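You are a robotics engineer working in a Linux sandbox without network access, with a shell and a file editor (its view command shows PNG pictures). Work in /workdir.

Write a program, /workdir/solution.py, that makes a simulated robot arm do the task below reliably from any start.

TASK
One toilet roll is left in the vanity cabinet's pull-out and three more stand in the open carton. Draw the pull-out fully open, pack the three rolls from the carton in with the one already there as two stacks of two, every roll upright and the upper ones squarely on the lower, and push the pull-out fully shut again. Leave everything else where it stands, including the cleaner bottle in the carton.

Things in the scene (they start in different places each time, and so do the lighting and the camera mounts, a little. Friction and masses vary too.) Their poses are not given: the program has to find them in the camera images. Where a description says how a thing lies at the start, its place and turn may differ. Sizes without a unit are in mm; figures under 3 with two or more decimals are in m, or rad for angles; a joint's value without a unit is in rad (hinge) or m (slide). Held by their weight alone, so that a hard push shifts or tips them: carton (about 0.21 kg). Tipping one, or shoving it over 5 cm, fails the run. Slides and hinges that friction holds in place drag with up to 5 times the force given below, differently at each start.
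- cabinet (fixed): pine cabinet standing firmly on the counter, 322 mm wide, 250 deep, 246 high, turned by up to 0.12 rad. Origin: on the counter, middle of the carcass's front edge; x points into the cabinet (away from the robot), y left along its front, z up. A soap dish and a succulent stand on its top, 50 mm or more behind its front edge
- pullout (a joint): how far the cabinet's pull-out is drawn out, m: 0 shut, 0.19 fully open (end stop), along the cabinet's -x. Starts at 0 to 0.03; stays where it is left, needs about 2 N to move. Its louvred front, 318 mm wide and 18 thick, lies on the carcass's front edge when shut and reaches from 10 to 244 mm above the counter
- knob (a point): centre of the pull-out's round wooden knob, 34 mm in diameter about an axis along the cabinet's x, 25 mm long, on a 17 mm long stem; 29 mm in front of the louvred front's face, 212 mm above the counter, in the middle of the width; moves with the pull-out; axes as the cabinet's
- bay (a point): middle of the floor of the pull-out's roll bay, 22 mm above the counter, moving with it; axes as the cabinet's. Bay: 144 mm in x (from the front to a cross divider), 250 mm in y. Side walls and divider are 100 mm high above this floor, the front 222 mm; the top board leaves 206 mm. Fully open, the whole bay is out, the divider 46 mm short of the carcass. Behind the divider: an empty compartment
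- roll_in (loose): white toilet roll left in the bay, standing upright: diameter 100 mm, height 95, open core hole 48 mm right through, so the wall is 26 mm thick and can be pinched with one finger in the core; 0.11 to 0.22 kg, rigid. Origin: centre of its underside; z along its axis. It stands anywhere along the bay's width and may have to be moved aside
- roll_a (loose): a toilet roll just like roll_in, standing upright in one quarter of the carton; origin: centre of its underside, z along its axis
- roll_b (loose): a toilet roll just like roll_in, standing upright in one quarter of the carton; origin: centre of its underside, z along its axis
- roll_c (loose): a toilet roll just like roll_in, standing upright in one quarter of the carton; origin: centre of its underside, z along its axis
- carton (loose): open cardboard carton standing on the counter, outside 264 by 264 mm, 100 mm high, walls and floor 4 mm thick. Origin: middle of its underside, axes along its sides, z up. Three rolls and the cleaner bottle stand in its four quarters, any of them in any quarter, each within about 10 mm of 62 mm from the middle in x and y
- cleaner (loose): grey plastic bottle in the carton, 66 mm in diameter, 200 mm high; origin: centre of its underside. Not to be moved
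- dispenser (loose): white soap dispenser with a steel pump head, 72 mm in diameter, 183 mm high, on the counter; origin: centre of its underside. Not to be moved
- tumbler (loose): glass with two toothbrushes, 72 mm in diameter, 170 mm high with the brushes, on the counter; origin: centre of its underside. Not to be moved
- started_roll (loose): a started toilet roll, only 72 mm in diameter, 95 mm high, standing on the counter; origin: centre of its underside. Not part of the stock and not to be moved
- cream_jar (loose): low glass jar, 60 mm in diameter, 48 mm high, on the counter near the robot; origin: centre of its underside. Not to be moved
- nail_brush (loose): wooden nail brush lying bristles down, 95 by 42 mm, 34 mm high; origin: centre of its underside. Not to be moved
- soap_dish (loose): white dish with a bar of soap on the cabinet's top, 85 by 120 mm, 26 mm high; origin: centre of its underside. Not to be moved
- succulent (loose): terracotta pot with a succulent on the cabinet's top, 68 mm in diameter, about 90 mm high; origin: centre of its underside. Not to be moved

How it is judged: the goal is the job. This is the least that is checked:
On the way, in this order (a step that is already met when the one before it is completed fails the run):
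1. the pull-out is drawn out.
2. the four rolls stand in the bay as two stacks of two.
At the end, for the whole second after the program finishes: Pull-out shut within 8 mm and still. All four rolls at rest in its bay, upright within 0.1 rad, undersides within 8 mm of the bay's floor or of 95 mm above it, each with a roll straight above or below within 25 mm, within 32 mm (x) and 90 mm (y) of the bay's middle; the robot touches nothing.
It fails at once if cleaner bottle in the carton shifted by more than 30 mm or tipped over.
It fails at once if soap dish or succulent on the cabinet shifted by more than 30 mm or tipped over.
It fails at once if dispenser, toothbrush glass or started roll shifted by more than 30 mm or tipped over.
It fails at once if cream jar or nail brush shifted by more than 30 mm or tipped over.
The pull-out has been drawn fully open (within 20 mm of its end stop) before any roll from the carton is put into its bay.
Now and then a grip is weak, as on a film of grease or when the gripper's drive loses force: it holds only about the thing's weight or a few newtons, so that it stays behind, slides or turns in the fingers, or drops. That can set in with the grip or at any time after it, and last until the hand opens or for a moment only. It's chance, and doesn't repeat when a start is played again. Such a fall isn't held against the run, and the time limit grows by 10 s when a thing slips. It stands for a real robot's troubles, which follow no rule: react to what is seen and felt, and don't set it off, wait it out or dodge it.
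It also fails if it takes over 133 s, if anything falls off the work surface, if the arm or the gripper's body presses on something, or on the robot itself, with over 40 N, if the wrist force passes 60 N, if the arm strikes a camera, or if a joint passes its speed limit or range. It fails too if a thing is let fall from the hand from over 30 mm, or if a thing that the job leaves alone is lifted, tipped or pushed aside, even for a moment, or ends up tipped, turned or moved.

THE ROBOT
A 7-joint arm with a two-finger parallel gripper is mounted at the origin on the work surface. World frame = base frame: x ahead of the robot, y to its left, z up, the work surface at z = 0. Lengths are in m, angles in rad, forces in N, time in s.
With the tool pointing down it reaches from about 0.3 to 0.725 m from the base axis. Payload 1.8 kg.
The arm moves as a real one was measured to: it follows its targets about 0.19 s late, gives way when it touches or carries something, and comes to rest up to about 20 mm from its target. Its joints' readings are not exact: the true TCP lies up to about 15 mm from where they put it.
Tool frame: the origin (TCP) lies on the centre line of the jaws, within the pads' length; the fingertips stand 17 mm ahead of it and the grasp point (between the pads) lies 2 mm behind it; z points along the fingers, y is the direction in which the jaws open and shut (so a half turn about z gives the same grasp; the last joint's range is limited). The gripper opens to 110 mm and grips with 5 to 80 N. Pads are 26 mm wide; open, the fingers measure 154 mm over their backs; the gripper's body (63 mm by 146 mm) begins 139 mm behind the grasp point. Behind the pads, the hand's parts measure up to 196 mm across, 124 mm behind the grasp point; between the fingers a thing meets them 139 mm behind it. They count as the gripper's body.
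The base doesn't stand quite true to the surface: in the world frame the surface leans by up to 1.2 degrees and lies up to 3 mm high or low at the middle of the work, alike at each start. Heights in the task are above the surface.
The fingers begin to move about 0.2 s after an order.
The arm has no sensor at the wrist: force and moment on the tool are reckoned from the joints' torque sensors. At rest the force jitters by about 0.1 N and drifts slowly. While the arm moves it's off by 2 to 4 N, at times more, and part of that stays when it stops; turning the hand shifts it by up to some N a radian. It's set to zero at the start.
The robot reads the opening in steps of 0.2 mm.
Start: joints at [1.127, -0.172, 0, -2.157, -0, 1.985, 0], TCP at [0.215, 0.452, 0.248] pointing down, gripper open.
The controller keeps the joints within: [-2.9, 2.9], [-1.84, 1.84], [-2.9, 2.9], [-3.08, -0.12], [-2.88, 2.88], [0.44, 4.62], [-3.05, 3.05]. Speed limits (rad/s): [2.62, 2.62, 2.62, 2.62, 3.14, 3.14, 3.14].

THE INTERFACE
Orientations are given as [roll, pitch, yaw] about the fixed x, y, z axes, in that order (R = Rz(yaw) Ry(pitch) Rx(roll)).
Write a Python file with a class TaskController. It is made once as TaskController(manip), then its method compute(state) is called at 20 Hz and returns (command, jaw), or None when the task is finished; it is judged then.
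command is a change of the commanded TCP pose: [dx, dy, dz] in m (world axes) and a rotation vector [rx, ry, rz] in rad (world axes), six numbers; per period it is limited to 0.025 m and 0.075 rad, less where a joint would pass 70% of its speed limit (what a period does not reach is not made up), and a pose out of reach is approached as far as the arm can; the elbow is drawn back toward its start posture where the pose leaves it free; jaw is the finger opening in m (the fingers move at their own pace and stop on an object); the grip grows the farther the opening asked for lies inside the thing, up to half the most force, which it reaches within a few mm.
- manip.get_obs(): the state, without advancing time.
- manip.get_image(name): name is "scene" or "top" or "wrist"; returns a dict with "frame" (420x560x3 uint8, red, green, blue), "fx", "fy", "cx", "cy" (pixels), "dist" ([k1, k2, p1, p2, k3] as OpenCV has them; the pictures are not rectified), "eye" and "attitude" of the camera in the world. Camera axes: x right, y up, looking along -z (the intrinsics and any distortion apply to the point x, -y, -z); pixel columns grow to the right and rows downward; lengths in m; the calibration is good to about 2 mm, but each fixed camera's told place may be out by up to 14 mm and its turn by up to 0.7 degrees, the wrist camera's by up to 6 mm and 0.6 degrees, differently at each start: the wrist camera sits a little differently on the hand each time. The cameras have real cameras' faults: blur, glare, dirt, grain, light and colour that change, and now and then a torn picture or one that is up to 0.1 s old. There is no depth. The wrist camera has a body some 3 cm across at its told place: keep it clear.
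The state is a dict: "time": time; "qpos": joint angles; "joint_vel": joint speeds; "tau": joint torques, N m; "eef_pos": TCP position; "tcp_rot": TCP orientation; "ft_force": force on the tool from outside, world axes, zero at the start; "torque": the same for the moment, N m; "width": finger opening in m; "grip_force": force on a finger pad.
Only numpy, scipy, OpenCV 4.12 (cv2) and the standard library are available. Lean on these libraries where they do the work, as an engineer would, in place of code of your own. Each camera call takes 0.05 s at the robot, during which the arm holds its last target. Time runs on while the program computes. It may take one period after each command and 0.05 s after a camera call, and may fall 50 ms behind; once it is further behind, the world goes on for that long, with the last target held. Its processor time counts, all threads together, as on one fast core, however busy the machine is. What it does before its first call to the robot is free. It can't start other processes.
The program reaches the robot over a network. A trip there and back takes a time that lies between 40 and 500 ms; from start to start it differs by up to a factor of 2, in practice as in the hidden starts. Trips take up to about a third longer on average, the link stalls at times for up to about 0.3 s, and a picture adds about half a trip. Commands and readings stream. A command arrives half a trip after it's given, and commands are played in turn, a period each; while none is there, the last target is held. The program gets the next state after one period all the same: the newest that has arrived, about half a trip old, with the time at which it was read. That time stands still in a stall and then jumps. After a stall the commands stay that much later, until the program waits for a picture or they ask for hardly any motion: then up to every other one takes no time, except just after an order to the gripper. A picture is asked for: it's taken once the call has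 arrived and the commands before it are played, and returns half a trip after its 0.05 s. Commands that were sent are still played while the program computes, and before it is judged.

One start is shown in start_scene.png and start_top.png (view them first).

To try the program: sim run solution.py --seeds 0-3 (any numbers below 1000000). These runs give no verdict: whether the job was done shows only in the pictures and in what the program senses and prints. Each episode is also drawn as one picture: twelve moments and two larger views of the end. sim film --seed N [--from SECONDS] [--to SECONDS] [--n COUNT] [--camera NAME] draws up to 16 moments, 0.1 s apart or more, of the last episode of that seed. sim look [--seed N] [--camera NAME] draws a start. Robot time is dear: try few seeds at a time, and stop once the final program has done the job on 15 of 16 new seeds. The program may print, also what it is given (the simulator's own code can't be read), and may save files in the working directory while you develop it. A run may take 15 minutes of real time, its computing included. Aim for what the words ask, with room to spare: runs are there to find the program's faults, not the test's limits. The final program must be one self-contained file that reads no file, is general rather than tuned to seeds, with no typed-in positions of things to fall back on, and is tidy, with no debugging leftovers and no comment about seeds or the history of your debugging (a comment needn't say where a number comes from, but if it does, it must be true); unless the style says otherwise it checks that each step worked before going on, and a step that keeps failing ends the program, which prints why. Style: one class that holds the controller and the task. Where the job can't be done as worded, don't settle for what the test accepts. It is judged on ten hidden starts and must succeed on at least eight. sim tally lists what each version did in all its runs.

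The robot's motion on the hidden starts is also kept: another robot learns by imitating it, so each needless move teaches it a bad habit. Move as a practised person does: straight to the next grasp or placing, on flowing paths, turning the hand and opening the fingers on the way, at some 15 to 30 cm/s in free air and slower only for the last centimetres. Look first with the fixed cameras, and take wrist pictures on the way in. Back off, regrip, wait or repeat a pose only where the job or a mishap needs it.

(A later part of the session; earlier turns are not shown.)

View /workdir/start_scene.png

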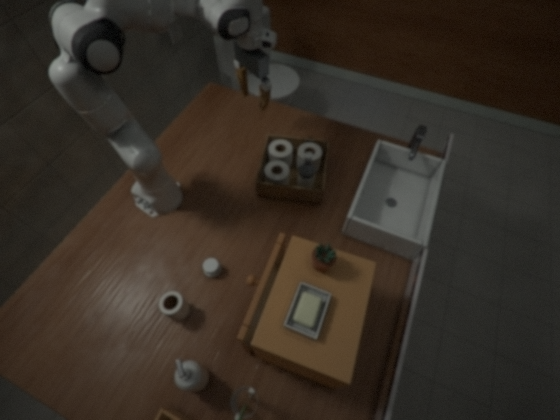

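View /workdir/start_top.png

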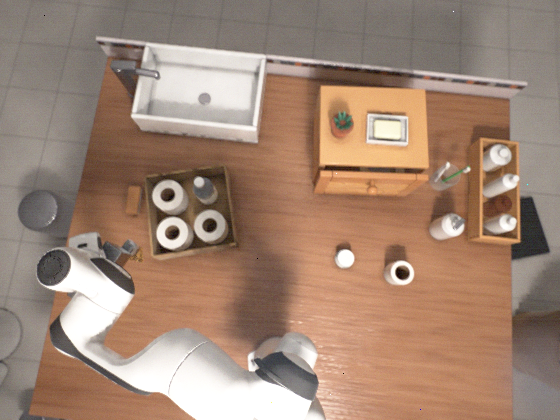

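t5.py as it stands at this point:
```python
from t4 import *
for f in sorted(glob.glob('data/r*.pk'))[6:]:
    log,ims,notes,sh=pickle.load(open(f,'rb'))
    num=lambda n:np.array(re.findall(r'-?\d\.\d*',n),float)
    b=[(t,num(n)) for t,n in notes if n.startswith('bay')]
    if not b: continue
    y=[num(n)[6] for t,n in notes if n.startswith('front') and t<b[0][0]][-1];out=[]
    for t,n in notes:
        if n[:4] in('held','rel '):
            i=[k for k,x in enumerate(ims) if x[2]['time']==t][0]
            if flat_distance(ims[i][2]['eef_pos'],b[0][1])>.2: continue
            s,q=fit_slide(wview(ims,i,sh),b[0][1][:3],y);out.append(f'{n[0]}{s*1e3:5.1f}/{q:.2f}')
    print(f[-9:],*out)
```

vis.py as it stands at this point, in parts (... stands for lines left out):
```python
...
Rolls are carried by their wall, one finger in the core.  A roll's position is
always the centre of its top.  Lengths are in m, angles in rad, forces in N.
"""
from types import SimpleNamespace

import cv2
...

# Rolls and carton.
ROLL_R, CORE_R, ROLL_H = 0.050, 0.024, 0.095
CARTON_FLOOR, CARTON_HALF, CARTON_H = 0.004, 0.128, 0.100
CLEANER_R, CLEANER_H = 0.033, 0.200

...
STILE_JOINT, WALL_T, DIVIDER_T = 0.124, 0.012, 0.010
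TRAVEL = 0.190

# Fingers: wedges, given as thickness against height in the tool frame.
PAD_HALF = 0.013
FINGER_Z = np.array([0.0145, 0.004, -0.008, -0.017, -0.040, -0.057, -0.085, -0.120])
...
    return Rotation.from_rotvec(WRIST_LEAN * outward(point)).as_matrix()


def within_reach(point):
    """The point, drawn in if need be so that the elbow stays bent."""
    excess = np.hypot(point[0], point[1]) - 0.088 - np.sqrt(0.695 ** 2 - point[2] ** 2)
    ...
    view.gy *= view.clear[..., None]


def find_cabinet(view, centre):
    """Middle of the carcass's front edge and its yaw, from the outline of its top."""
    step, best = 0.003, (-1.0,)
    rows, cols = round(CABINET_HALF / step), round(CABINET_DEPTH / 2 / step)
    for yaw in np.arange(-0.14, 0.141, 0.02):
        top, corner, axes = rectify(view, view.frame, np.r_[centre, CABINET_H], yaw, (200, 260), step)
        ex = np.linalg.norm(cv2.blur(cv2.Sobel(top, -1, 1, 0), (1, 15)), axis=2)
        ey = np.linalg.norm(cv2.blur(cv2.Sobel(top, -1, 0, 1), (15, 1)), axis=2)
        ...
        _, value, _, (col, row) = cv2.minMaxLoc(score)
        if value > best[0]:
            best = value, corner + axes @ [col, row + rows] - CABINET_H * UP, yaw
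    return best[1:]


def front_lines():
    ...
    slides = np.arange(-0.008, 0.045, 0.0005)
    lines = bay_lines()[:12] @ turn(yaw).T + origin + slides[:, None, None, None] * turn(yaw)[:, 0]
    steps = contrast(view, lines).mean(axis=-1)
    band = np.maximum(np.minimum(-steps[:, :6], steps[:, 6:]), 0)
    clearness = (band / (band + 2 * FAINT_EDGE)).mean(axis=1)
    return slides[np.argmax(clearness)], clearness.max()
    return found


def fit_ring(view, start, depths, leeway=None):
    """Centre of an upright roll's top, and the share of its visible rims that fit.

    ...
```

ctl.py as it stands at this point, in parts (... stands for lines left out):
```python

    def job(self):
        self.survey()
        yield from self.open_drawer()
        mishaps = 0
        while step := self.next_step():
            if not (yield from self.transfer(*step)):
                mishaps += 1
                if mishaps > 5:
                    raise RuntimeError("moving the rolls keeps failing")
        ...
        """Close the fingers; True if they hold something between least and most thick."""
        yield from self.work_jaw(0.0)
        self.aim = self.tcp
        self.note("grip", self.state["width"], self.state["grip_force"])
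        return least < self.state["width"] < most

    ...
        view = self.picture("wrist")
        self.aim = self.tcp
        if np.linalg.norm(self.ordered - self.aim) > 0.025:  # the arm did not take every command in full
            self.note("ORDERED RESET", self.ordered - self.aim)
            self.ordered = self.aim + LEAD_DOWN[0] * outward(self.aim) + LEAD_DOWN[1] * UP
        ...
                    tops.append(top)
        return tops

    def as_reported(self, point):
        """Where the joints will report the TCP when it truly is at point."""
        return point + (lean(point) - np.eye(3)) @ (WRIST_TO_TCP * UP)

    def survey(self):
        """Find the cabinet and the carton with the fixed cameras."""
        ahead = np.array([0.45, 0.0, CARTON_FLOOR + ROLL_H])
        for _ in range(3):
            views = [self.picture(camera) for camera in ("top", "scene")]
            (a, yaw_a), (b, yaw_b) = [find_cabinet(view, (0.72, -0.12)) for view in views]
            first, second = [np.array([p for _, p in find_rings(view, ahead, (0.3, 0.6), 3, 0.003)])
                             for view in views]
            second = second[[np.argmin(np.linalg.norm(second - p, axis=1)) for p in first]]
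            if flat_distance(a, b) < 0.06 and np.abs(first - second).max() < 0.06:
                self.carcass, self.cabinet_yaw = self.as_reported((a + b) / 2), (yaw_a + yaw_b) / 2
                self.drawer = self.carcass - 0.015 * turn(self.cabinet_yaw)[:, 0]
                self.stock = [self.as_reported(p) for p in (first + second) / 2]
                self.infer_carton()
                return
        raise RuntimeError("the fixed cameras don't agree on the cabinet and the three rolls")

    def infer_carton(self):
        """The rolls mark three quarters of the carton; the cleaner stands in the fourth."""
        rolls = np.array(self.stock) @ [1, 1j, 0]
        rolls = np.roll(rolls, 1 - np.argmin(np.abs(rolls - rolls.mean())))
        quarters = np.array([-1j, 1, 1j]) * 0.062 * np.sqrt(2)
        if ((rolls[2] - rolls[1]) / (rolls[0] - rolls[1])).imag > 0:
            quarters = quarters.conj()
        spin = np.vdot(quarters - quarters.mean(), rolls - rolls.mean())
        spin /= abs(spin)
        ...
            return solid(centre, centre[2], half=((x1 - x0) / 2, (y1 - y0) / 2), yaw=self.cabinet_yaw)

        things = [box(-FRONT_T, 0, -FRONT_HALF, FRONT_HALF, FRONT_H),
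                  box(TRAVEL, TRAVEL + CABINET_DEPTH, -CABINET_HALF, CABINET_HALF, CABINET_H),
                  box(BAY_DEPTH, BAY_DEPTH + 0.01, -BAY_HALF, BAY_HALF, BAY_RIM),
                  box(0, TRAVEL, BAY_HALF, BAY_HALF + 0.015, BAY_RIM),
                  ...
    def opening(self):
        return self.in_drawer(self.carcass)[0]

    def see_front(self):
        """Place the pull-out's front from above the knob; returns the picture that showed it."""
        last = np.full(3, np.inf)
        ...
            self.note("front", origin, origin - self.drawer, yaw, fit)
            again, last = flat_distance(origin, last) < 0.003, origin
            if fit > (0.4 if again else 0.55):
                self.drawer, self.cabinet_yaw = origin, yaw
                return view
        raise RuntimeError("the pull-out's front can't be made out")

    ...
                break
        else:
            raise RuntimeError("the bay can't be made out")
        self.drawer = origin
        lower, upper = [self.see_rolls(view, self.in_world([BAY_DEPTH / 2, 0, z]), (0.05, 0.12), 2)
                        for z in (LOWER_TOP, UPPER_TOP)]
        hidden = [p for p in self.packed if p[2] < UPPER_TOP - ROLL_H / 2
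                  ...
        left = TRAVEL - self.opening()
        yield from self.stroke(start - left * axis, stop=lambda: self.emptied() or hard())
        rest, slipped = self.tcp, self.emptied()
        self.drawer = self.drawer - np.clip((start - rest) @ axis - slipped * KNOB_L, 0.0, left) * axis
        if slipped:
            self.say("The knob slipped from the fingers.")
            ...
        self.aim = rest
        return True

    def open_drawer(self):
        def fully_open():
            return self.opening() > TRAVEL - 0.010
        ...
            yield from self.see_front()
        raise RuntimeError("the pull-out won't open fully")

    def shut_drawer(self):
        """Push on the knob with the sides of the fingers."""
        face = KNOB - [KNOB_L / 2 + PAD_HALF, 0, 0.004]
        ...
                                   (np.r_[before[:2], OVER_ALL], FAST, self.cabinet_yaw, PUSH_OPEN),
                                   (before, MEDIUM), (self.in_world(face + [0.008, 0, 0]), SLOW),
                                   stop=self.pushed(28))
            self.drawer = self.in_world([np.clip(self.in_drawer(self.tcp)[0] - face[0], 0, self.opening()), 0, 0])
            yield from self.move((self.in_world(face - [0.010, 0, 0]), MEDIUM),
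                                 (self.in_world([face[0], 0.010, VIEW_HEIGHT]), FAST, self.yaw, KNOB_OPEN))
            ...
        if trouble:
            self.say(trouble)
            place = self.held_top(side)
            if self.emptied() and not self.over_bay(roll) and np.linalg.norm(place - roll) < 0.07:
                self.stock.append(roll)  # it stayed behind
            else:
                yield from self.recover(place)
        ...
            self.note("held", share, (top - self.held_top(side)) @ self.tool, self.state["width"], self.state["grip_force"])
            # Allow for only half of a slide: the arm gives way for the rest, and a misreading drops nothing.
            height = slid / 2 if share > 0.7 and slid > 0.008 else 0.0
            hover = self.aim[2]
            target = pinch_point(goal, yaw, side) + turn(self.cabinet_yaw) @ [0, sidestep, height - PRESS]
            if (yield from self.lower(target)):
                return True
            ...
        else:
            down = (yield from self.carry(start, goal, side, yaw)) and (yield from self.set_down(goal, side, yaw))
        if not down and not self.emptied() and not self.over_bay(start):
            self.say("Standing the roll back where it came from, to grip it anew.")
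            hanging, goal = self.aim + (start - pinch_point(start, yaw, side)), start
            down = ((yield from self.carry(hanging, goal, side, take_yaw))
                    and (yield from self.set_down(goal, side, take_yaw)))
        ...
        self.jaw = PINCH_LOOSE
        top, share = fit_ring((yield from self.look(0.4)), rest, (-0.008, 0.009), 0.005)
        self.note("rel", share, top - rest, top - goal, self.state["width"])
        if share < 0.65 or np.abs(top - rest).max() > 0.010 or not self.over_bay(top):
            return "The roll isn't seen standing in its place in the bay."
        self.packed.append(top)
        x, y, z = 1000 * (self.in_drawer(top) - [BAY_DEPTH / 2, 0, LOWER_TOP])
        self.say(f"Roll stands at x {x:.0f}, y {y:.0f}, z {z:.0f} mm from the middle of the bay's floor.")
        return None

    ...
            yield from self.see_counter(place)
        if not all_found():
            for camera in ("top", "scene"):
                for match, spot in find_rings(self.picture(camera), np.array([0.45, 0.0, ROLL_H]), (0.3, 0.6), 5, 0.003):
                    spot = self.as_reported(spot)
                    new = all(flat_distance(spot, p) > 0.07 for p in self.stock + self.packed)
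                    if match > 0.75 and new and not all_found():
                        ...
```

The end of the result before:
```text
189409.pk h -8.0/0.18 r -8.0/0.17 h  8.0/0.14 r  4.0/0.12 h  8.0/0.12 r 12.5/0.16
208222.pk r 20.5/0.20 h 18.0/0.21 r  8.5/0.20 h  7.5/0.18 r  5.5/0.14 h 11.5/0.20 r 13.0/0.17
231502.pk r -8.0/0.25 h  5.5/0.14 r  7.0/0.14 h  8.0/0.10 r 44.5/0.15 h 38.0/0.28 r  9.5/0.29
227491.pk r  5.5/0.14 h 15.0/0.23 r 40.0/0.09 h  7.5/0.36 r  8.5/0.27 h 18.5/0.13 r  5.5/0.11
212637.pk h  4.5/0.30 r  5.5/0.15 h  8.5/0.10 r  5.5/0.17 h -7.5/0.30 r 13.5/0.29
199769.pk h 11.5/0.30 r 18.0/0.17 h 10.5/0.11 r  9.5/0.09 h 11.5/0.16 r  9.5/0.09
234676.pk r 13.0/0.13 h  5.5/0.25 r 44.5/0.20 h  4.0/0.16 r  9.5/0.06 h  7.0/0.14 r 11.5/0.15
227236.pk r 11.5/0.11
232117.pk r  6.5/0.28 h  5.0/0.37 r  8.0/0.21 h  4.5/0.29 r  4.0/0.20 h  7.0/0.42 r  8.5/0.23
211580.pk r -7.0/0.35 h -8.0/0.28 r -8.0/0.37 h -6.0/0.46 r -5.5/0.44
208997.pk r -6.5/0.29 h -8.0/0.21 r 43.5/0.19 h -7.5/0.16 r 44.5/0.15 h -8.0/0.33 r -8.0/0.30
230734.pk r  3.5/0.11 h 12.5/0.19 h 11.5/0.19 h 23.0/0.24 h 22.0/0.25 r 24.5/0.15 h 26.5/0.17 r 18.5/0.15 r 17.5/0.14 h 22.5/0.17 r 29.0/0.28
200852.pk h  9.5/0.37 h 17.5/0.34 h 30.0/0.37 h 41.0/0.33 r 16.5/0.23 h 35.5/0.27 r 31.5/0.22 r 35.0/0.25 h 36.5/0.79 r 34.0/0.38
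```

```bash
cd /workdir; sed -i 's/np.minimum(-steps\[:, :6\], steps\[:, 6:\])/np.minimum(steps[:, :6], -steps[:, 6:])/' vis.py; python3 t5.py
```

```text
189409.pk h -0.5/0.22 r  8.0/0.18 h  1.0/0.63 r  0.0/0.57 h  2.0/0.67 r  2.0/0.54
208222.pk r -0.5/0.41 h -1.5/0.43 r -2.0/0.43 h -1.0/0.82 r -1.0/0.78 h  1.0/0.72 r  1.5/0.77
231502.pk r  1.0/0.24 h -1.5/0.47 r -1.5/0.11 h -3.0/0.24 r -2.5/0.23 h -1.0/0.56 r -0.5/0.44
227491.pk r  0.5/0.29 h  0.0/0.55 r -1.0/0.27 h -1.0/0.43 r -2.0/0.39 h  2.0/0.59 r  2.0/0.38
212637.pk h -3.5/0.32 r -2.0/0.24 h -2.5/0.60 r -4.0/0.54 h  0.0/0.66 r  2.0/0.36
199769.pk h  0.5/0.46 r  1.5/0.21 h  1.0/0.68 r  0.0/0.60 h  3.0/0.75 r  3.0/0.44
234676.pk r  3.0/0.23 h  0.0/0.35 r -2.5/0.26 h -0.5/0.31 r -2.0/0.50 h  1.0/0.76 r  1.0/0.47
227236.pk r  0.5/0.45
232117.pk r -1.0/0.43 h -2.0/0.60 r 18.0/0.15 h -2.5/0.48 r -3.0/0.38 h  0.0/0.55 r  0.0/0.35
211580.pk r  0.5/0.50 h -1.0/0.64 r -1.5/0.56 h  2.0/0.86 r  2.5/0.80
208997.pk r  2.5/0.48 h  0.0/0.82 r  0.5/0.44 h -0.5/0.65 r -0.5/0.61 h  1.0/0.81 r  2.0/0.65
230734.pk r  0.0/0.35 h  0.5/0.35 h  5.0/0.66 h 12.0/0.75 h 15.5/0.66 r 15.5/0.65 h 12.5/0.72 r 15.0/0.66 r 14.0/0.60 h 15.0/0.62 r 15.5/0.61
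200852.pk h -0.5/0.70 h 10.5/0.68 h 19.5/0.64 h 31.0/0.66 r 26.0/0.34 h 25.5/0.53 r 25.0/0.47 r 25.0/0.45 h 25.5/0.72 r 25.5/0.64
```

```bash
cd /workdir; python3 - <<'E'
s=open('vis.py').read()
s=s.replace("from types import","from itertools import combinations\nfrom types import")
s=s.replace('''def find_cabinet(view, centre):
    """Middle of the carcass's front edge and its yaw, from the outline of its top."""''','''def find_cabinet(view):
    """Strength of the best outline of the cabinet's top, the middle of its front edge, and its yaw."""''')
s=s.replace("np.r_[centre, CABINET_H], yaw, (200, 260), step)","np.r_[FAR_SIDE, CABINET_H], yaw, (200, 260), step)").replace("    return best[1:]\n","    return best\n")
s=s.replace("# Fingers: wedges","# Middles of the stretches of counter that the fixed cameras search.\nFAR_SIDE, WITHIN_REACH = (0.72, -0.12), (0.45, 0.0)\n\n# Fingers: wedges")
s=s.replace("CARTON_FLOOR, CARTON_HALF, CARTON_H = 0.004, 0.128, 0.100","CARTON_FLOOR, CARTON_HALF, CARTON_H, QUARTER = 0.004, 0.128, 0.100, 0.062")
a=s.index("def fit_ring")
s=s[:a]+'''def rings_on_counter(view):
    return find_rings(view, np.r_[WITHIN_REACH, CARTON_FLOOR + ROLL_H], (0.3, 0.6), 6, 0.003)


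def find_stock(view):
    """Mean match and tops of the three rolls that best make three corners of the carton's square."""
    best = 0.0, None
    for trio in combinations(rings_on_counter(view), 3):
        matches, tops = zip(*trio)
        sides = sorted(flat_distance(a, b) for a, b in combinations(tops, 2))
        square = np.allclose(sides, 2 * QUARTER * np.sqrt([1, 1, 2]), atol=0.038)
        if square and np.mean(matches) > best[0]:
            best = np.mean(matches), np.array(tops)
    return best


'''+s[a:]
open('vis.py','w').write(s)
c=open('ctl.py').read()
a=c.index("    def survey");b=c.index("    def infer_carton")
c=c[:a]+'''    def survey(self):
        """Find the cabinet and the carton with the fixed cameras, which are averaged where they agree."""
        cabinets, stocks = [], []
        for _ in range(3):
            for camera in ("top", "scene"):
                view = self.picture(camera)
                cabinets.append(find_cabinet(view))
                stocks.append(find_stock(view))
            _, edge, _ = max(cabinets, key=lambda found: found[0])
            match, tops = max(stocks, key=lambda found: found[0])
            edges = [np.r_[p, yaw] for _, p, yaw in cabinets if flat_distance(p, edge) < 0.06]
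            if len(edges) > 1 and match > 0.75:
                break
        if len(edges) < 2 or match < 0.65:
            raise RuntimeError("the fixed cameras don't show the cabinet and three rolls in the carton")
        pose = np.mean(edges, axis=0)
        self.carcass, self.cabinet_yaw = as_reported(pose[:3]), pose[3]
        self.drawer = self.carcass - 0.015 * turn(self.cabinet_yaw)[:, 0]
        middles = [p.mean(axis=0) - tops.mean(axis=0) for m, p in stocks if m > 0.7 * match]
        shift = np.mean([d for d in middles if np.linalg.norm(d) < 0.045], axis=0)
        self.stock = [as_reported(p + shift) for p in tops]
        self.infer_carton()

'''+c[b:]
a=c.index("    def as_reported");b=c.index("    def survey");c=c[:a]+c[b:]
c=c.replace("* 0.062 * np.sqrt(2)","* QUARTER * np.sqrt(2)")
c=c.replace('''                for match, spot in find_rings(self.picture(camera), np.array([0.45, 0.0, ROLL_H]), (0.3, 0.6), 5, 0.003):
                    spot = self.as_reported(spot)''','''                for match, spot in rings_on_counter(self.picture(camera)):
                    spot = as_reported(spot)''')
c=c.replace("box(TRAVEL, TRAVEL + CABINET_DEPTH,","box(self.opening(), self.opening() + CABINET_DEPTH,")
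c=c.replace('''    def see_front(self):''','''    def relocate(self, origin):
        """The pull-out is now at origin, and the rolls in it have come along."""
        self.packed = [p + origin - self.drawer for p in self.packed]
        self.drawer = origin

    def see_front(self):''')
c=c.replace("                self.drawer, self.cabinet_yaw = origin, yaw\n","                self.relocate(origin)\n                self.cabinet_yaw = yaw\n")
c=c.replace("        self.drawer = origin\n        lower, upper","        self.relocate(origin)\n        lower, upper")
c=c.replace("self.drawer = self.drawer - np.clip((start - rest) @ axis - slipped * KNOB_L, 0.0, left) * axis","self.relocate(self.drawer - np.clip((start - rest) @ axis - slipped * KNOB_L, 0.0, left) * axis)")
c=c.replace("self.drawer = self.in_world([np.clip(self.in_drawer(self.tcp)[0] - face[0], 0, self.opening()), 0, 0])","self.relocate(self.in_world([np.clip(self.in_drawer(self.tcp)[0] - face[0], 0, self.opening()), 0, 0]))")
a=c.index("    def open_drawer");b=c.index("    def shut_drawer")
c=c[:a]+'''    def approach_cabinet(self):
        above = self.in_world([KNOB[0], 0.010, VIEW_HEIGHT])
        yield from self.move((above + 0.025 * UP, FAST, self.cabinet_yaw), (above, MEDIUM))
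        view = yield from self.see_front()
        self.carcass = self.in_world([fit_opening(view, self.drawer, self.cabinet_yaw), 0, 0])
        self.note("gap", self.opening())

    def return_to_knob(self):
        yield from self.fly_to(self.in_world([KNOB[0], 0.010, VIEW_HEIGHT]), self.cabinet_yaw, KNOB_OPEN)
        yield from self.see_front()

    def open_drawer(self):
        """From above the knob, draw the pull-out fully open and look into its bay."""
        def fully_open():
            return self.opening() > TRAVEL - 0.010

        for _ in range(4):
            drawn = fully_open() or (yield from self.pull())
            if drawn and fully_open():
                yield from self.see_bay()
                if fully_open():
                    self.say(f"Pull-out drawn out {self.opening() * 1000:.0f} mm.")
                    return
            yield from self.return_to_knob()
        raise RuntimeError("the pull-out won't open fully")

'''+c[b:]
c=c.replace('''        yield from self.open_drawer()
        mishaps = 0
''','''        yield from self.approach_cabinet()
        yield from self.open_drawer()
        mishaps = 0
''').replace('''            if not (yield from self.transfer(*step)):
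''','''            if self.opening() < TRAVEL - 0.018:
                self.say("The pull-out has been nudged in.")
                yield from self.return_to_knob()
                yield from self.open_drawer()
            elif not (yield from self.transfer(*step)):
''')
c=c.replace("if self.emptied() and not self.over_bay(roll) and np.linalg.norm(place - roll) < 0.07:\n                self.stock.append(roll)  # it stayed behind","if not self.over_bay(roll) and np.linalg.norm(place - roll) < 0.07:\n                self.stock.append(roll)  # it stayed behind, or was stood back")
c=c.replace('''            hover = self.aim[2]
            target''','''            slide, clearness = fit_slide(view, self.drawer, self.cabinet_yaw)
            self.note("slide", slide, clearness)
            if self.over_bay(goal) and slide > 0.005 and clearness > 0.3:
                goal = goal + slide * turn(self.cabinet_yaw)[:, 0]
                self.relocate(self.in_world([slide, 0, 0]))
            hover = self.aim[2]
            target''')
c=c.replace('''        if share < 0.65 or np.abs(top - rest).max() > 0.010 or not self.over_bay(top):
            return "The roll isn't seen standing in its place in the bay."
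''','''        if not self.over_bay(goal):
            return "The roll kept catching; it is stood back, to be gripped anew."
        if share < 0.65 or np.abs(top - rest).max() > 0.010:
            return "The roll isn't seen standing where it was put."
''').replace('''            self.say("Standing the roll back where it came from, to grip it anew.")
''','')
c=c.replace('''        x, y, z = 1000 * (self.in_drawer(top) - [BAY_DEPTH / 2, 0, LOWER_TOP])
        self.say(f"Roll stands at x {x:.0f}, y {y:.0f}, z {z:.0f} mm from the middle of the bay's floor.")''','''        x, y, z = np.round(1000 * (self.in_drawer(top) - [BAY_DEPTH / 2, 0, LOWER_TOP])).astype(int)
        self.say(f"Roll stands at x {x}, y {y}, z {z} mm from the middle of the bay's floor.")''')
open('ctl.py','w').write(c)
s=open('vis.py').read()
s=s.replace("def within_reach(",'''def as_reported(point):
    """Where the joints will report the TCP when it truly is at point."""
    return point + (lean(point) - np.eye(3)) @ (WRIST_TO_TCP * UP)


def within_reach(''').replace("WITHIN_REACH","WORK_MIDDLE")
open('vis.py','w').write(s)
E
cat vis.py ctl.py | grep -v 'self.note(' > solution.py; cat solution.py; awk 'length>120' solution.py
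```

```text
"""Open the vanity's pull-out, pack four toilet rolls in it as two stacks, and shut it.

The fixed cameras give the layout and the wrist camera the last centimetres.
Rolls are carried by their wall, one finger in the core.  A roll's position is
always the centre of its top.  Lengths are in m, angles in rad, forces in N.
"""
from itertools import combinations
from types import SimpleNamespace

import cv2
import numpy as np
from scipy.optimize import minimize
from scipy.signal import find_peaks
from scipy.spatial.transform import Rotation

PERIOD = 0.05
UP = np.array([0.0, 0.0, 1.0])

FAINT_EDGE, SHARP = 0.012, 0.15  # edge strengths, in mean brightness per pixel

# Rolls and carton.
ROLL_R, CORE_R, ROLL_H = 0.050, 0.024, 0.095
CARTON_FLOOR, CARTON_HALF, CARTON_H, QUARTER = 0.004, 0.128, 0.100, 0.062
CLEANER_R, CLEANER_H = 0.033, 0.200

# Cabinet.  "Drawer" coordinates have the cabinet's axes; their origin lies on
# the counter, below the middle of the inner face of the pull-out's front.
CABINET_HALF, CABINET_DEPTH, CABINET_H = 0.161, 0.250, 0.246
FRONT_HALF, FRONT_T, FRONT_H = 0.159, 0.018, 0.244
KNOB, KNOB_R, KNOB_L = np.array([-0.047, 0.0, 0.212]), 0.017, 0.025
BAY_DEPTH, BAY_HALF, BAY_FLOOR, BAY_RIM = 0.144, 0.125, 0.022, 0.122
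STILE_JOINT, WALL_T, DIVIDER_T = 0.124, 0.012, 0.010
TRAVEL = 0.190

# Middles of the stretches of counter that the fixed cameras search.
FAR_SIDE, WORK_MIDDLE = (0.72, -0.12), (0.45, 0.0)

# Fingers: wedges, given as thickness against height in the tool frame.
PAD_HALF = 0.013
FINGER_Z = np.array([0.0145, 0.004, -0.008, -0.017, -0.040, -0.057, -0.085, -0.120])
FINGER_T = np.array([0.0005, 0.008, 0.0145, 0.0178, 0.028, 0.033, 0.037, 0.043])
PINCH_R, PINCH_DEPTH = 0.0365, 0.016
PINCH_OPEN, PINCH_LOOSE, PINCH_EMPTY = 0.048, 0.041, 0.016
KNOB_OPEN, PUSH_OPEN, FULL_OPEN = 0.056, 0.010, 0.110

# The arm, as measured.  The hand leans about the outward direction by more than
# the joints report, and its target has to lead it (outward, upward) by an amount
# that depends on which way it travels.
WRIST_LEAN, WRIST_TO_TCP = 0.037, 0.331
LEAD_UP, LEAD_DOWN, LEAD_DOWN_LADEN = (-0.0005, 0.009), (0.0062, 0.0042), (0.007, 0.005)
STROKE_LEAD, PRESS = 0.030, 0.005

# Speeds, and TCP heights for travelling and for looking.
FAST, MEDIUM, SLOW, TURN_RATE = 0.28, 0.16, 0.07, 1.2
OVER_ALL, VIEW_HEIGHT = 0.290, 0.335
LOWER_TOP, UPPER_TOP = BAY_FLOOR + ROLL_H, BAY_FLOOR + 2 * ROLL_H


def turn(yaw):
    c, s = np.cos(yaw), np.sin(yaw)
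    return np.array([[c, -s, 0.0], [s, c, 0.0], [0.0, 0.0, 1.0]])


def hand_down(yaw):
    return turn(yaw) @ np.diag([1.0, -1.0, -1.0])


def matrix(rpy):
    return Rotation.from_euler("xyz", rpy).as_matrix()


def outward(point):
    return turn(np.arctan2(point[1], point[0]))[:, 0]


def lean(point):
    """Rotation from the hand's reported attitude to its true one."""
    return Rotation.from_rotvec(WRIST_LEAN * outward(point)).as_matrix()


def as_reported(point):
    """Where the joints will report the TCP when it truly is at point."""
    return point + (lean(point) - np.eye(3)) @ (WRIST_TO_TCP * UP)


def within_reach(point):
    """The point, drawn in if need be so that the elbow stays bent."""
    excess = np.hypot(point[0], point[1]) - 0.088 - np.sqrt(0.695 ** 2 - point[2] ** 2)
    return point - max(excess, 0.0) * outward(point)


def flat_distance(a, b):
    return float(np.hypot(a[0] - b[0], a[1] - b[1]))


# ---------------------------------------------------------------- pictures

def make_view(image):
    """Camera model and colour gradients of a picture, evened out for exposure."""
    frame = cv2.medianBlur(image["frame"], 3).astype(np.float32)
    frame = np.sqrt(cv2.GaussianBlur(frame, (0, 0), 1.0) + 4.0)
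    frame /= frame.mean()
    return SimpleNamespace(
        K=np.array([[image["fx"], 0, image["cx"]], [0, image["fy"], image["cy"]], [0, 0, 1.0]]),
        R=matrix(image["attitude"]) @ np.diag([1.0, -1.0, -1.0]),
        eye=np.array(image["eye"], float),
        frame=frame,
        gx=cv2.Sobel(frame, -1, 1, 0, scale=0.125),
        gy=cv2.Sobel(frame, -1, 0, 1, scale=0.125),
        clear=np.ones(frame.shape[:2], np.float32))


def project(view, points):
    q = (points - view.eye) @ (view.R @ view.K.T)
    return q[..., :2] / np.maximum(q[..., 2:], 1e-3)


def sample(image, uv):
    grid = uv.reshape(-1, uv.shape[-2], 2).astype(np.float32)
    parts = [cv2.remap(image, part, None, cv2.INTER_LINEAR)
             for part in np.array_split(grid, len(grid) // 30000 + 1)]
    return np.concatenate(parts).reshape(uv.shape[:-1] + image.shape[2:])


def rectify(view, image, centre, yaw, size, step):
    """The level plane through centre as a map: columns along x, rows along y."""
    axes = turn(yaw)[:, :2] * step
    corner = centre - axes @ ((np.array(size) - 1) / 2)
    warp = view.K @ view.R.T @ np.c_[axes, corner - view.eye]
    flags = cv2.INTER_LINEAR | cv2.WARP_INVERSE_MAP
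    return cv2.warpPerspective(image, warp, size, flags=flags), corner, axes


def strokes(a, b, count=1):
    """The line from a to b cut into strokes of six points each."""
    ends = np.linspace(a, b, count + 1)
    return np.linspace(ends[:-1], ends[1:], 6, axis=1)


def contrast(view, lines):
    """Mean colour gradient across each stroke; lines is (..., point, 3)."""
    uv = project(view, lines)
    along = np.diff(uv, axis=-2)
    along /= np.linalg.norm(along, axis=-1, keepdims=True) + 1e-9
    middle = (uv[..., 1:, :] + uv[..., :-1, :]) / 2
    across = sample(view.gy, middle) * along[..., :1] - sample(view.gx, middle) * along[..., 1:]
    return across.mean(axis=-2)


def edge_score(view, lines, knee=2 * FAINT_EDGE):
    """Mean strength of the strokes, levelling off above knee so that no single one rules."""
    strength = np.linalg.norm(contrast(view, lines), axis=-1)
    return (strength / (strength + knee)).mean(axis=-1)


def maximise(score, start, steps):
    """Local maximum of score near start; steps gives each parameter's scale."""
    start, steps = np.array(start, float), np.array(steps)
    simplex = np.vstack([np.zeros(len(start)), np.eye(len(start))])
    best = minimize(lambda u: -score(start + u * steps), simplex[0], method="Nelder-Mead",
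                    options={"initial_simplex": simplex, "xatol": 0.05, "fatol": 1.0, "maxfev": 300})
    return start + best.x * steps, -best.fun


def offsets(*spans):
    """All combinations of offsets; each span is (reach, step)."""
    axes = [np.arange(-round(reach / step), round(reach / step) + 1) * step for reach, step in spans]
    return np.stack(np.meshgrid(*axes), axis=-1).reshape(-1, len(spans))


def finger_points(width, side):
    """Corners of one finger in the tool frame: (x side, pad or back, height, 3)."""
    pad = np.full_like(FINGER_T, side * width / 2)
    return np.array([[np.c_[np.full_like(pad, x), y, FINGER_Z] for y in (pad, pad + side * FINGER_T)]
                     for x in (PAD_HALF, -PAD_HALF)])


def remount(view, tool, error):
    """The wrist view corrected by a shift in the tool frame and a roll about its own axis."""
    return SimpleNamespace(**{**vars(view), "eye": view.eye + tool @ error[:3], "R": view.R @ turn(error[3])})


def fit_fingers(view, tcp, tool, width):
    """The wrist camera's mounting error, from the outline of the open fingers."""
    lines = []
    for side in (1, -1):
        (pad, back), (far_pad, _) = finger_points(width, side)
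        lines += [strokes(back[i], back[j]) for i, j in ((0, 1), (1, 3), (3, 4), (4, 5))]
        lines += [strokes(pad[0], far_pad[0], 3), strokes(far_pad[0], far_pad[5], 4)]
    lines = np.concatenate(lines) @ tool.T + tcp
    grid = offsets((0.008, 0.001), (0.008, 0.001), (0.006, 0.003))
    coarse = edge_score(view, lines - (grid @ tool.T)[:, None, None])

    def score(error):
        doubt = (error[2] / 0.003) ** 2 + (error[3] / 0.006) ** 2
        return edge_score(remount(view, tool, error), lines, SHARP) / (1 + 0.01 * doubt)

    fits = [maximise(score, np.r_[grid[i], 0.0], [0.001, 0.001, 0.002, 0.006]) for i in np.argsort(coarse)[-3:]]
    return max(fits, key=lambda fit: fit[1])[0]


def hide_fingers(view, tcp, tool, width):
    hidden = np.zeros(view.clear.shape, np.uint8)
    for side in (1, -1):
        uv = project(view, finger_points(width, side).reshape(-1, 3) @ tool.T + tcp)
        cv2.fillConvexPoly(hidden, cv2.convexHull(uv.astype(np.int32)), 1)
    view.clear = 1.0 - cv2.dilate(hidden, np.ones((11, 11), np.uint8)).astype(np.float32)
    view.gx *= view.clear[..., None]
    view.gy *= view.clear[..., None]


def find_cabinet(view):
    """Strength of the best outline of the cabinet's top, the middle of its front edge, and its yaw."""
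    step, best = 0.003, (-1.0,)
    rows, cols = round(CABINET_HALF / step), round(CABINET_DEPTH / 2 / step)
    for yaw in np.arange(-0.14, 0.141, 0.02):
        top, corner, axes = rectify(view, view.frame, np.r_[FAR_SIDE, CABINET_H], yaw, (200, 260), step)
        ex = np.linalg.norm(cv2.blur(cv2.Sobel(top, -1, 1, 0), (1, 15)), axis=2)
        ey = np.linalg.norm(cv2.blur(cv2.Sobel(top, -1, 0, 1), (15, 1)), axis=2)
        ex = cv2.blur(np.sqrt(ex), (1, 2 * rows - 15))
        ey = cv2.blur(np.sqrt(ey), (2 * cols - 15, 1))
        score = (ex[rows:-rows, :-2 * cols] * ex[rows:-rows, 2 * cols:]
                 * ey[:-2 * rows, cols:-cols] * ey[2 * rows:, cols:-cols])
        _, value, _, (col, row) = cv2.minMaxLoc(score)
        if value > best[0]:
            best = value, corner + axes @ [col, row + rows] - CABINET_H * UP, yaw
    return best


def front_lines():
    """Edges of the pull-out's front and knob from above: ten long ones, then the rest."""
    lines = [strokes([x, -FRONT_HALF, FRONT_H], [x, FRONT_HALF, FRONT_H], 5) for x in (0, -FRONT_T)]
    for side in (1, -1):
        for y, count in ((FRONT_HALF, 2), (STILE_JOINT + 0.0012, 1), (STILE_JOINT - 0.0012, 1)):
            lines.append(strokes([-0.002, side * y, FRONT_H], [0.002 - FRONT_T, side * y, FRONT_H], count))
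        arc = side * np.array([np.linspace(0.9, 1.6, 6), np.linspace(1.6, 2.3, 6)])
        lines.append(KNOB + KNOB_R * np.stack([np.cos(arc), np.sin(arc), 0 * arc], axis=-1))
    return np.concatenate(lines)


def fit_front(view, origin, yaw):
    """Origin and yaw of the drawer coordinates, and how well the short edges fit (0 to 1)."""
    lines = front_lines()

    def placed(pose):
        return lines @ turn(pose[3]).T + pose[:3]

    # The long edges give yaw and depth; the short ones then give side and height.
    angles = yaw + np.arange(-0.04, 0.041, 0.005)
    row = origin + offsets((0.10, 0.001), (0, 1), (0, 1)) @ turn(yaw).T
    table = np.array([edge_score(view, lines[:10] @ turn(a).T + row[:, None, None]) for a in angles])
    profile = np.r_[0, table.max(axis=0), 0]
    peaks = sorted(find_peaks(profile)[0], key=lambda i: -profile[i])[:4]
    fits = []
    for i in np.array(peaks) - 1:
        angle = angles[np.argmax(table[:, i])]
        ray = view.eye - row[i] - FRONT_H * UP
        grid = row[i] + offsets((0.045, 0.001), (0.015, 0.003)) @ np.array([turn(angle)[:, 1], ray / ray[2]])
        best = grid[np.argmax(edge_score(view, lines[10:] @ turn(angle).T + grid[:, None, None]))]
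        fits.append(maximise(lambda p: edge_score(view, placed(p)), np.r_[best, angle],
                             [0.001, 0.001, 0.002, 0.004]))
    pose, _ = max(fits, key=lambda fit: fit[1])
    pose, _ = maximise(lambda p: edge_score(view, placed(p), SHARP), pose, [0.001, 0.001, 0.002, 0.006])
    return pose[:3], pose[3], edge_score(view, placed(pose)[10:])


def bay_lines():
    """Edges of the tops of the bay's side walls and divider, in drawer coordinates."""
    lines = [strokes([x, -0.12, BAY_RIM], [x, 0.12, BAY_RIM], 6) for x in (BAY_DEPTH, BAY_DEPTH + DIVIDER_T)]
    lines += [strokes([0.015, side * y, BAY_RIM], [0.175, side * y, BAY_RIM], 4)
              for y in (BAY_HALF, BAY_HALF + WALL_T) for side in (1, -1)]
    return np.concatenate(lines)


def fit_bay(view, origin, yaw):
    """Origin of the drawer coordinates, and how many strokes of the bay's rims fit."""
    lines = bay_lines() @ turn(yaw).T
    grid = origin + offsets((0.032, 0.002), (0.010, 0.002), (0.008, 0.004))
    best = grid[np.argmax(edge_score(view, lines + grid[:, None, None]))]
    origin, _ = maximise(lambda p: edge_score(view, lines + p, SHARP), best, [0.001, 0.001, 0.002])
    fits = np.linalg.norm(contrast(view, lines + origin), axis=-1) > FAINT_EDGE
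    return origin, min(fits[:12].sum(), fits[12:].sum())


def fit_opening(view, origin, yaw):
    """Gap between the front and the carcass: the last long edge before its plain top."""
    gaps = np.arange(-0.005, 0.036, 0.0005)
    edge = strokes([0, -0.14, CABINET_H], [0, 0.14, CABINET_H], 9) @ turn(yaw).T + origin
    lines = edge + gaps[:, None, None, None] * turn(yaw)[:, 0]
    profile = np.median(np.linalg.norm(contrast(view, lines), axis=-1), axis=-1)
    peaks, _ = find_peaks(profile, prominence=0.25 * np.ptp(profile))
    return gaps[peaks[-1] if len(peaks) else np.argmax(profile)]


def fit_slide(view, origin, yaw):
    """How far the pull-out has slid in from origin, and how clearly the divider's bright top shows it."""
    slides = np.arange(-0.008, 0.045, 0.0005)
    lines = bay_lines()[:12] @ turn(yaw).T + origin + slides[:, None, None, None] * turn(yaw)[:, 0]
    steps = contrast(view, lines).mean(axis=-1)
    band = np.maximum(np.minimum(steps[:, :6], -steps[:, 6:]), 0)
    clearness = (band / (band + 2 * FAINT_EDGE)).mean(axis=1)
    return slides[np.argmax(clearness)], clearness.max()


def find_rings(view, centre, reach, count, step=0.002):
    """Best matches for a roll's white end at centre's height: [(match, position)]."""
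    half = round(1.12 * ROLL_R / step)
    radius = np.hypot(*np.mgrid[-half:half + 1, -half:half + 1]) * step
    ring = cv2.GaussianBlur(((radius > CORE_R) & (radius < ROLL_R)).astype(np.float32), (0, 0), 1.0)
    disc = (radius <= half * step).astype(np.float32)
    size = tuple(2 * (round(r / step) + half) + 1 for r in np.broadcast_to(reach, 2))
    layers = np.dstack([view.frame.min(axis=2), view.clear])
    layers, corner, axes = rectify(view, layers, centre, 0.0, size, step)
    white, seen = cv2.split(layers)
    seen = (seen > 0.99).astype(np.float32)

    def total(image, kernel):
        return cv2.matchTemplate(image * seen, kernel * disc, cv2.TM_CCORR)

    # Normalised correlation over the pixels that the fingers leave in sight.
    n, w, r = total(seen, disc) + 1e-3, total(white, disc), total(seen, ring)
    spread = (total(white ** 2, disc) - w * w / n) * (total(seen, ring ** 2) - r * r / n)
    match = (total(white, ring) - w * r / n) / np.sqrt(np.maximum(spread, 1.0))
    match *= np.minimum(n / (0.55 * disc.sum()), 1.0)
    found = []
    for _ in range(count):
        _, value, _, spot = cv2.minMaxLoc(match)
        cv2.circle(match, spot, round(1.6 * ROLL_R / step), 0, -1)
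        found.append((value, corner + axes @ (np.array(spot) + half)))
< truncated lines 330-746 >
...))
        rest, slipped = self.tcp, self.emptied()
        self.relocate(self.drawer - np.clip((start - rest) @ axis - slipped * KNOB_L, 0.0, left) * axis)
        if slipped:
            self.say("The knob slipped from the fingers.")
            return False
        # Let go while the target comes back to the hand, so that the arm doesn't spring.
        self.jaw = KNOB_OPEN
        yield from self.move((self.aim + max((rest - self.aim) @ axis - 0.008, 0.0) * axis, MEDIUM))
        self.aim = rest
        return True

    def approach_cabinet(self):
        above = self.in_world([KNOB[0], 0.010, VIEW_HEIGHT])
        yield from self.move((above + 0.025 * UP, FAST, self.cabinet_yaw), (above, MEDIUM))
        view = yield from self.see_front()
        self.carcass = self.in_world([fit_opening(view, self.drawer, self.cabinet_yaw), 0, 0])

    def return_to_knob(self):
        yield from self.fly_to(self.in_world([KNOB[0], 0.010, VIEW_HEIGHT]), self.cabinet_yaw, KNOB_OPEN)
        yield from self.see_front()

    def open_drawer(self):
        """From above the knob, draw the pull-out fully open and look into its bay."""
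        def fully_open():
            return self.opening() > TRAVEL - 0.010

        for _ in range(4):
            drawn = fully_open() or (yield from self.pull())
            if drawn and fully_open():
                yield from self.see_bay()
                if fully_open():
                    self.say(f"Pull-out drawn out {self.opening() * 1000:.0f} mm.")
                    return
            yield from self.return_to_knob()
        raise RuntimeError("the pull-out won't open fully")

    def shut_drawer(self):
        """Push on the knob with the sides of the fingers."""
        face = KNOB - [KNOB_L / 2 + PAD_HALF, 0, 0.004]
        for _ in range(3):
            before = self.in_world(face - [0.018, 0, 0])
            high = max(self.aim[2], OVER_ALL)
            yield from self.stroke(self.in_world(face + [self.opening(), 0, 0]),
                                   (np.r_[self.aim[:2], high], FAST),
                                   (np.r_[before[:2], OVER_ALL], FAST, self.cabinet_yaw, PUSH_OPEN),
                                   (before, MEDIUM), (self.in_world(face + [0.008, 0, 0]), SLOW),
                                   stop=self.pushed(28))
            self.relocate(self.in_world([np.clip(self.in_drawer(self.tcp)[0] - face[0], 0, self.opening()), 0, 0]))
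            yield from self.move((self.in_world(face - [0.010, 0, 0]), MEDIUM),
                                 (self.in_world([face[0], 0.010, VIEW_HEIGHT]), FAST, self.yaw, KNOB_OPEN))
            view = yield from self.see_front()
            gap = fit_opening(view, self.drawer, self.cabinet_yaw)
            if gap < 0.004 and self.opening() < 0.010:
                self.say(f"Pull-out shut, gap {max(gap, 0) * 1000:.1f} mm.")
                return
        raise RuntimeError("the pull-out won't shut")

    # ------------------------------------------------------------ the rolls

    def next_step(self):
        """The rolls that may be moved next and where the one moved is to go; None when all are packed."""
        lower = [p for p in self.packed if p[2] < UPPER_TOP - ROLL_H / 2]
        upper = [p for p in self.packed if p[2] > UPPER_TOP - ROLL_H / 2]
        if not lower:
            raise RuntimeError("no upright roll is seen in the bay")
        askew = [p for p in upper if min(flat_distance(p, q) for q in lower) > 0.014]
        if len(lower) == 1:
            _, y, z = self.in_drawer(lower[0])
            if abs(y) > 0.042:
                middle_of_rest = -np.copysign(BAY_HALF + ROLL_R - abs(y), y) / 2
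                return askew or self.stock, self.in_world([BAY_DEPTH / 2, middle_of_rest, z])
            if upper:
                raise RuntimeError("a roll has fallen onto one that has yet to be moved aside")
            return lower, self.in_world([BAY_DEPTH / 2, np.copysign(0.061, y), z])
        # The stack farther from the carton comes first.
        for base in sorted(lower, key=lambda p: -flat_distance(p, self.carton)):
            if all(flat_distance(base, p) > 0.014 for p in upper):
                x, y, z = self.in_drawer(base)
                apart = np.clip(2 * ROLL_R + 0.010 - flat_distance(*lower[:2]), 0.0, 0.005)
                return askew or self.stock, self.in_world([max(x, ROLL_R + 0.007), y + np.copysign(apart, y), z + ROLL_H])
        return None

    def plan(self, rolls, goal):
        """The roll, finger side and hand yaws with the most room and the least turning."""
        plans = []
        for roll in rolls:
            solids = self.solids(without=roll)
            for side in (1, -1):
                take, take_cost = pinch_costs(roll, side, PINCH_OPEN, solids)
                put, put_cost = pinch_costs(goal, side, PINCH_LOOSE, solids)
                carry = 0.5 if flat_distance(roll, goal) > 0.15 else 3.0
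                cost = ((take_cost + 0.5 * (take - self.yaw) ** 2)[:, None] + carry * (take[:, None] - put) ** 2
                        + put_cost + 0.2 * (put - self.cabinet_yaw) ** 2)
                i, j = np.unravel_index(np.argmin(cost), cost.shape)
                plans.append((cost[i, j], roll, side, take[i], put[j], take_cost[i], put_cost[j]))
        best = min(plans, key=lambda p: p[0])
        return best[1:5]

    def route(self, start, end):
        """Corners of the shortest clear way for a carried roll from above start to above end."""
        solids = np.array(self.solids())
        beside_bay = self.in_world([0.088, np.copysign(FRONT_HALF + 0.07, self.in_drawer(self.carton)[1]), 0])
        routes = []
        for corners in ([start, end], [start, beside_bay, end]):
            points = np.vstack([np.linspace(a, b, 25) for a, b in zip(corners, corners[1:])])
            gap = gaps(points, solids) - ROLL_R
            blocking = gap.min(axis=0) < np.minimum(0.028, np.minimum(gap[0], gap[-1]) - 0.003)
            height = max(np.max(solids[blocking, 2], initial=0) + 0.033 + ROLL_H, end[2], start[2])
            way = [np.r_[p[:2], height] for p in corners]
            routes.append((np.linalg.norm(np.diff([start, *way, end], axis=0), axis=1).sum(), way))
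        return min(routes, key=lambda r: r[0])[1]

    def forget(self, roll):
        self.stock = [p for p in self.stock if p is not roll]
        self.packed = [p for p in self.packed if p is not roll]

    def transfer(self, rolls, goal):
        """Move one of the rolls to goal.  After a mishap, find out where things stand and return False."""
        if not rolls:
            raise RuntimeError("a roll is missing")
        roll, side, take_yaw, put_yaw = self.plan(rolls, goal)
        trouble = yield from self.take(roll, side, take_yaw)
        self.forget(roll)
        if trouble:
            self.say(trouble)
            yield from self.recover(roll)
            return False
        trouble = yield from self.put(roll, goal, side, put_yaw)
        if trouble:
            self.say(trouble)
            place = self.held_top(side)
            if not self.over_bay(roll) and np.linalg.norm(place - roll) < 0.07:
                self.stock.append(roll)  # it stayed behind, or was stood back
            else:
                yield from self.recover(place)
        return not trouble

    def take(self, roll, side, yaw):
        """Pinch the roll's wall from above; returns what went wrong, if anything."""
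        yield from self.fly_to(pinch_point(roll, yaw, side) + 0.10 * UP, yaw, PINCH_OPEN)
        for _ in range(2):
            if seen := self.see_rolls((yield from self.look()), roll, 0.04):
                break
        else:
            return "The roll is not where it was."
        error = seen[0] - roll
        if not self.carton_checked and any(p is roll for p in self.stock):
            # The fixed cameras' error is much the same for everything in the carton.
            self.carton_checked = True
            for place in (*self.stock, self.carton, self.cleaner):
                place += error
        roll[:] = seen[0]
        grasp = pinch_point(roll, yaw, side)
        if not (yield from self.move((grasp + 0.050 * UP, MEDIUM), (grasp, 1.2 * SLOW),
                                     steer=True, stop=self.pushed(14))):
            return "The fingers struck something."
        if not (yield from self.grip(0.020, 0.034)):
            yield from self.work_jaw(PINCH_OPEN)
            return "The fingers missed the roll's wall."
        return None

    def held_top(self, side):
        return self.tcp + self.tool @ [0, -side * PINCH_R, -PINCH_DEPTH]

    def carry(self, start, goal, side, yaw):
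        """Bring the roll to just above the rims and rolls around goal; False if it is lost."""
        rim = max([self.in_world([0, 0, BAY_RIM])[2]] + [p[2] for p in self.packed])
        hover = np.r_[goal[:2], rim + 0.033 + ROLL_H]
        if self.over_bay(goal):
            hover += max(0.075 - self.in_drawer(goal)[0], 0.0) * turn(self.cabinet_yaw)[:, 0]
        way = [pinch_point(p, yaw, side) for p in self.route(start, hover)]
        legs = [(np.r_[self.aim[:2], way[0][2]], 0.75 * FAST), *[(p, FAST, yaw) for p in way[1:]],
                (pinch_point(hover, yaw, side), MEDIUM)]
        return (yield from self.move(*legs, stop=self.emptied))

    def lower(self, target, *approach):
        """Press the roll lightly down with the TCP bound for target; False if it stops well above."""
        legs, hard = list(approach), self.pushed(14)
        if not approach and self.aim[2] > target[2] + 0.07:
            legs = [(np.r_[target[:2], self.aim[2] - 0.02], 1.5 * SLOW), (target + 0.018 * UP, 0.8 * MEDIUM)]
        elif not approach:
            legs = [(target + 0.018 * UP, 1.5 * SLOW)]
        yield from self.move(*legs, (target, 0.8 * SLOW), steer=True, stop=lambda: self.emptied() or hard())
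        if not self.emptied():
            yield from self.settle()
        return not self.emptied() and self.tcp[2] - target[2] < 0.030

    def set_down(self, goal, side, yaw):
        """Check how the roll hangs and lower it to goal; False if it is lost or keeps catching."""
        for sidestep in (0.0, 0.006, -0.006):
            view = yield from self.look()
            if self.emptied():
                return False
            top, share = fit_ring(view, self.held_top(side), (-0.004, 0.030), 0.003)
            slid = (self.held_top(side) - top)[2]
            # Allow for only half of a slide: the arm gives way for the rest, and a misreading drops nothing.
            height = slid / 2 if share > 0.7 and slid > 0.008 else 0.0
            slide, clearness = fit_slide(view, self.drawer, self.cabinet_yaw)
            if self.over_bay(goal) and slide > 0.005 and clearness > 0.3:
                goal = goal + slide * turn(self.cabinet_yaw)[:, 0]
                self.relocate(self.in_world([slide, 0, 0]))
            hover = self.aim[2]
            target = pinch_point(goal, yaw, side) + turn(self.cabinet_yaw) @ [0, sidestep, height - PRESS]
            if (yield from self.lower(target)):
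                return True
            if self.emptied():
                return False
            self.say("The roll caught on something on its way down.")
            yield from self.move((np.r_[self.aim[:2], max(hover, self.tcp[2] + 0.025)], MEDIUM))
        return False

    def put(self, start, goal, side, yaw):
        """Stand the held roll at goal; returns what went wrong, if anything."""
        take_yaw = self.yaw
        if flat_distance(start, goal) < 0.08 and abs(start[2] - goal[2]) < 0.02:
            target = pinch_point(goal, yaw, side) - PRESS * UP
            down = yield from self.lower(target, (self.aim + 0.016 * UP, SLOW), (target + 0.022 * UP, 1.5 * SLOW, yaw))
        else:
            down = (yield from self.carry(start, goal, side, yaw)) and (yield from self.set_down(goal, side, yaw))
        if not down and not self.emptied() and not self.over_bay(start):
            hanging, goal = self.aim + (start - pinch_point(start, yaw, side)), start
            down = ((yield from self.carry(hanging, goal, side, take_yaw))
                    and (yield from self.set_down(goal, side, take_yaw)))
        if self.emptied():
            return "The roll slipped from the fingers."
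        if not down:
            raise RuntimeError("the roll can't be set down")
        rest = np.r_[self.held_top(side)[:2], goal[2]]
        self.jaw = PINCH_LOOSE
        top, share = fit_ring((yield from self.look(0.4)), rest, (-0.008, 0.009), 0.005)
        if not self.over_bay(goal):
            return "The roll kept catching; it is stood back, to be gripped anew."
        if share < 0.65 or np.abs(top - rest).max() > 0.010:
            return "The roll isn't seen standing where it was put."
        self.packed.append(top)
        x, y, z = np.round(1000 * (self.in_drawer(top) - [BAY_DEPTH / 2, 0, LOWER_TOP])).astype(int)
        self.say(f"Roll stands at x {x}, y {y}, z {z} mm from the middle of the bay's floor.")
        return None

    # ------------------------------------------------------------ mishaps

    def see_counter(self, place):
        """Look down on place and add the upright rolls outside the bay to the stock."""
        yaw = np.clip(self.yaw, *np.arctan2(place[1], place[0]) + np.array([-1.5, 1.5]))
        yield from self.fly_to(np.r_[place[:2], VIEW_HEIGHT + 0.03], yaw, FULL_OPEN)
        view = yield from self.look(0.4)
        for z in (ROLL_H + 0.002, 2 * ROLL_H + 0.004):
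            for top in self.see_rolls(view, np.r_[place[:2], z], 0.26, 4):
                if not self.over_bay(top):
                    self.stock = [p for p in self.stock if np.linalg.norm(p - top) > ROLL_R] + [top]

    def over_bay(self, point, margin=0.0):
        x, y, _ = self.in_drawer(point)
        return -margin < x < TRAVEL + margin and abs(y) < BAY_HALF + margin

    def recover(self, place):
        """Find the roll last known at place, and whatever it may have shifted."""
        def all_found():
            return len(self.stock) + len(self.packed) >= 4

        near_bay = self.over_bay(place, 0.06)
        if near_bay:
            yield from self.see_bay()
        if not all_found():
            yield from self.see_counter(place)
        if not all_found():
            for camera in ("top", "scene"):
                for match, spot in rings_on_counter(self.picture(camera)):
                    spot = as_reported(spot)
                    new = all(flat_distance(spot, p) > 0.07 for p in self.stock + self.packed)
                    if match > 0.75 and new and not all_found():
                        yield from self.see_bay() if self.over_bay(spot) else self.see_counter(spot)
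        if not all_found():
            raise RuntimeError("a roll was lost and isn't seen standing anywhere")
                return askew or self.stock, self.in_world([max(x, ROLL_R + 0.007), y + np.copysign(apart, y), z + ROLL_H])
```

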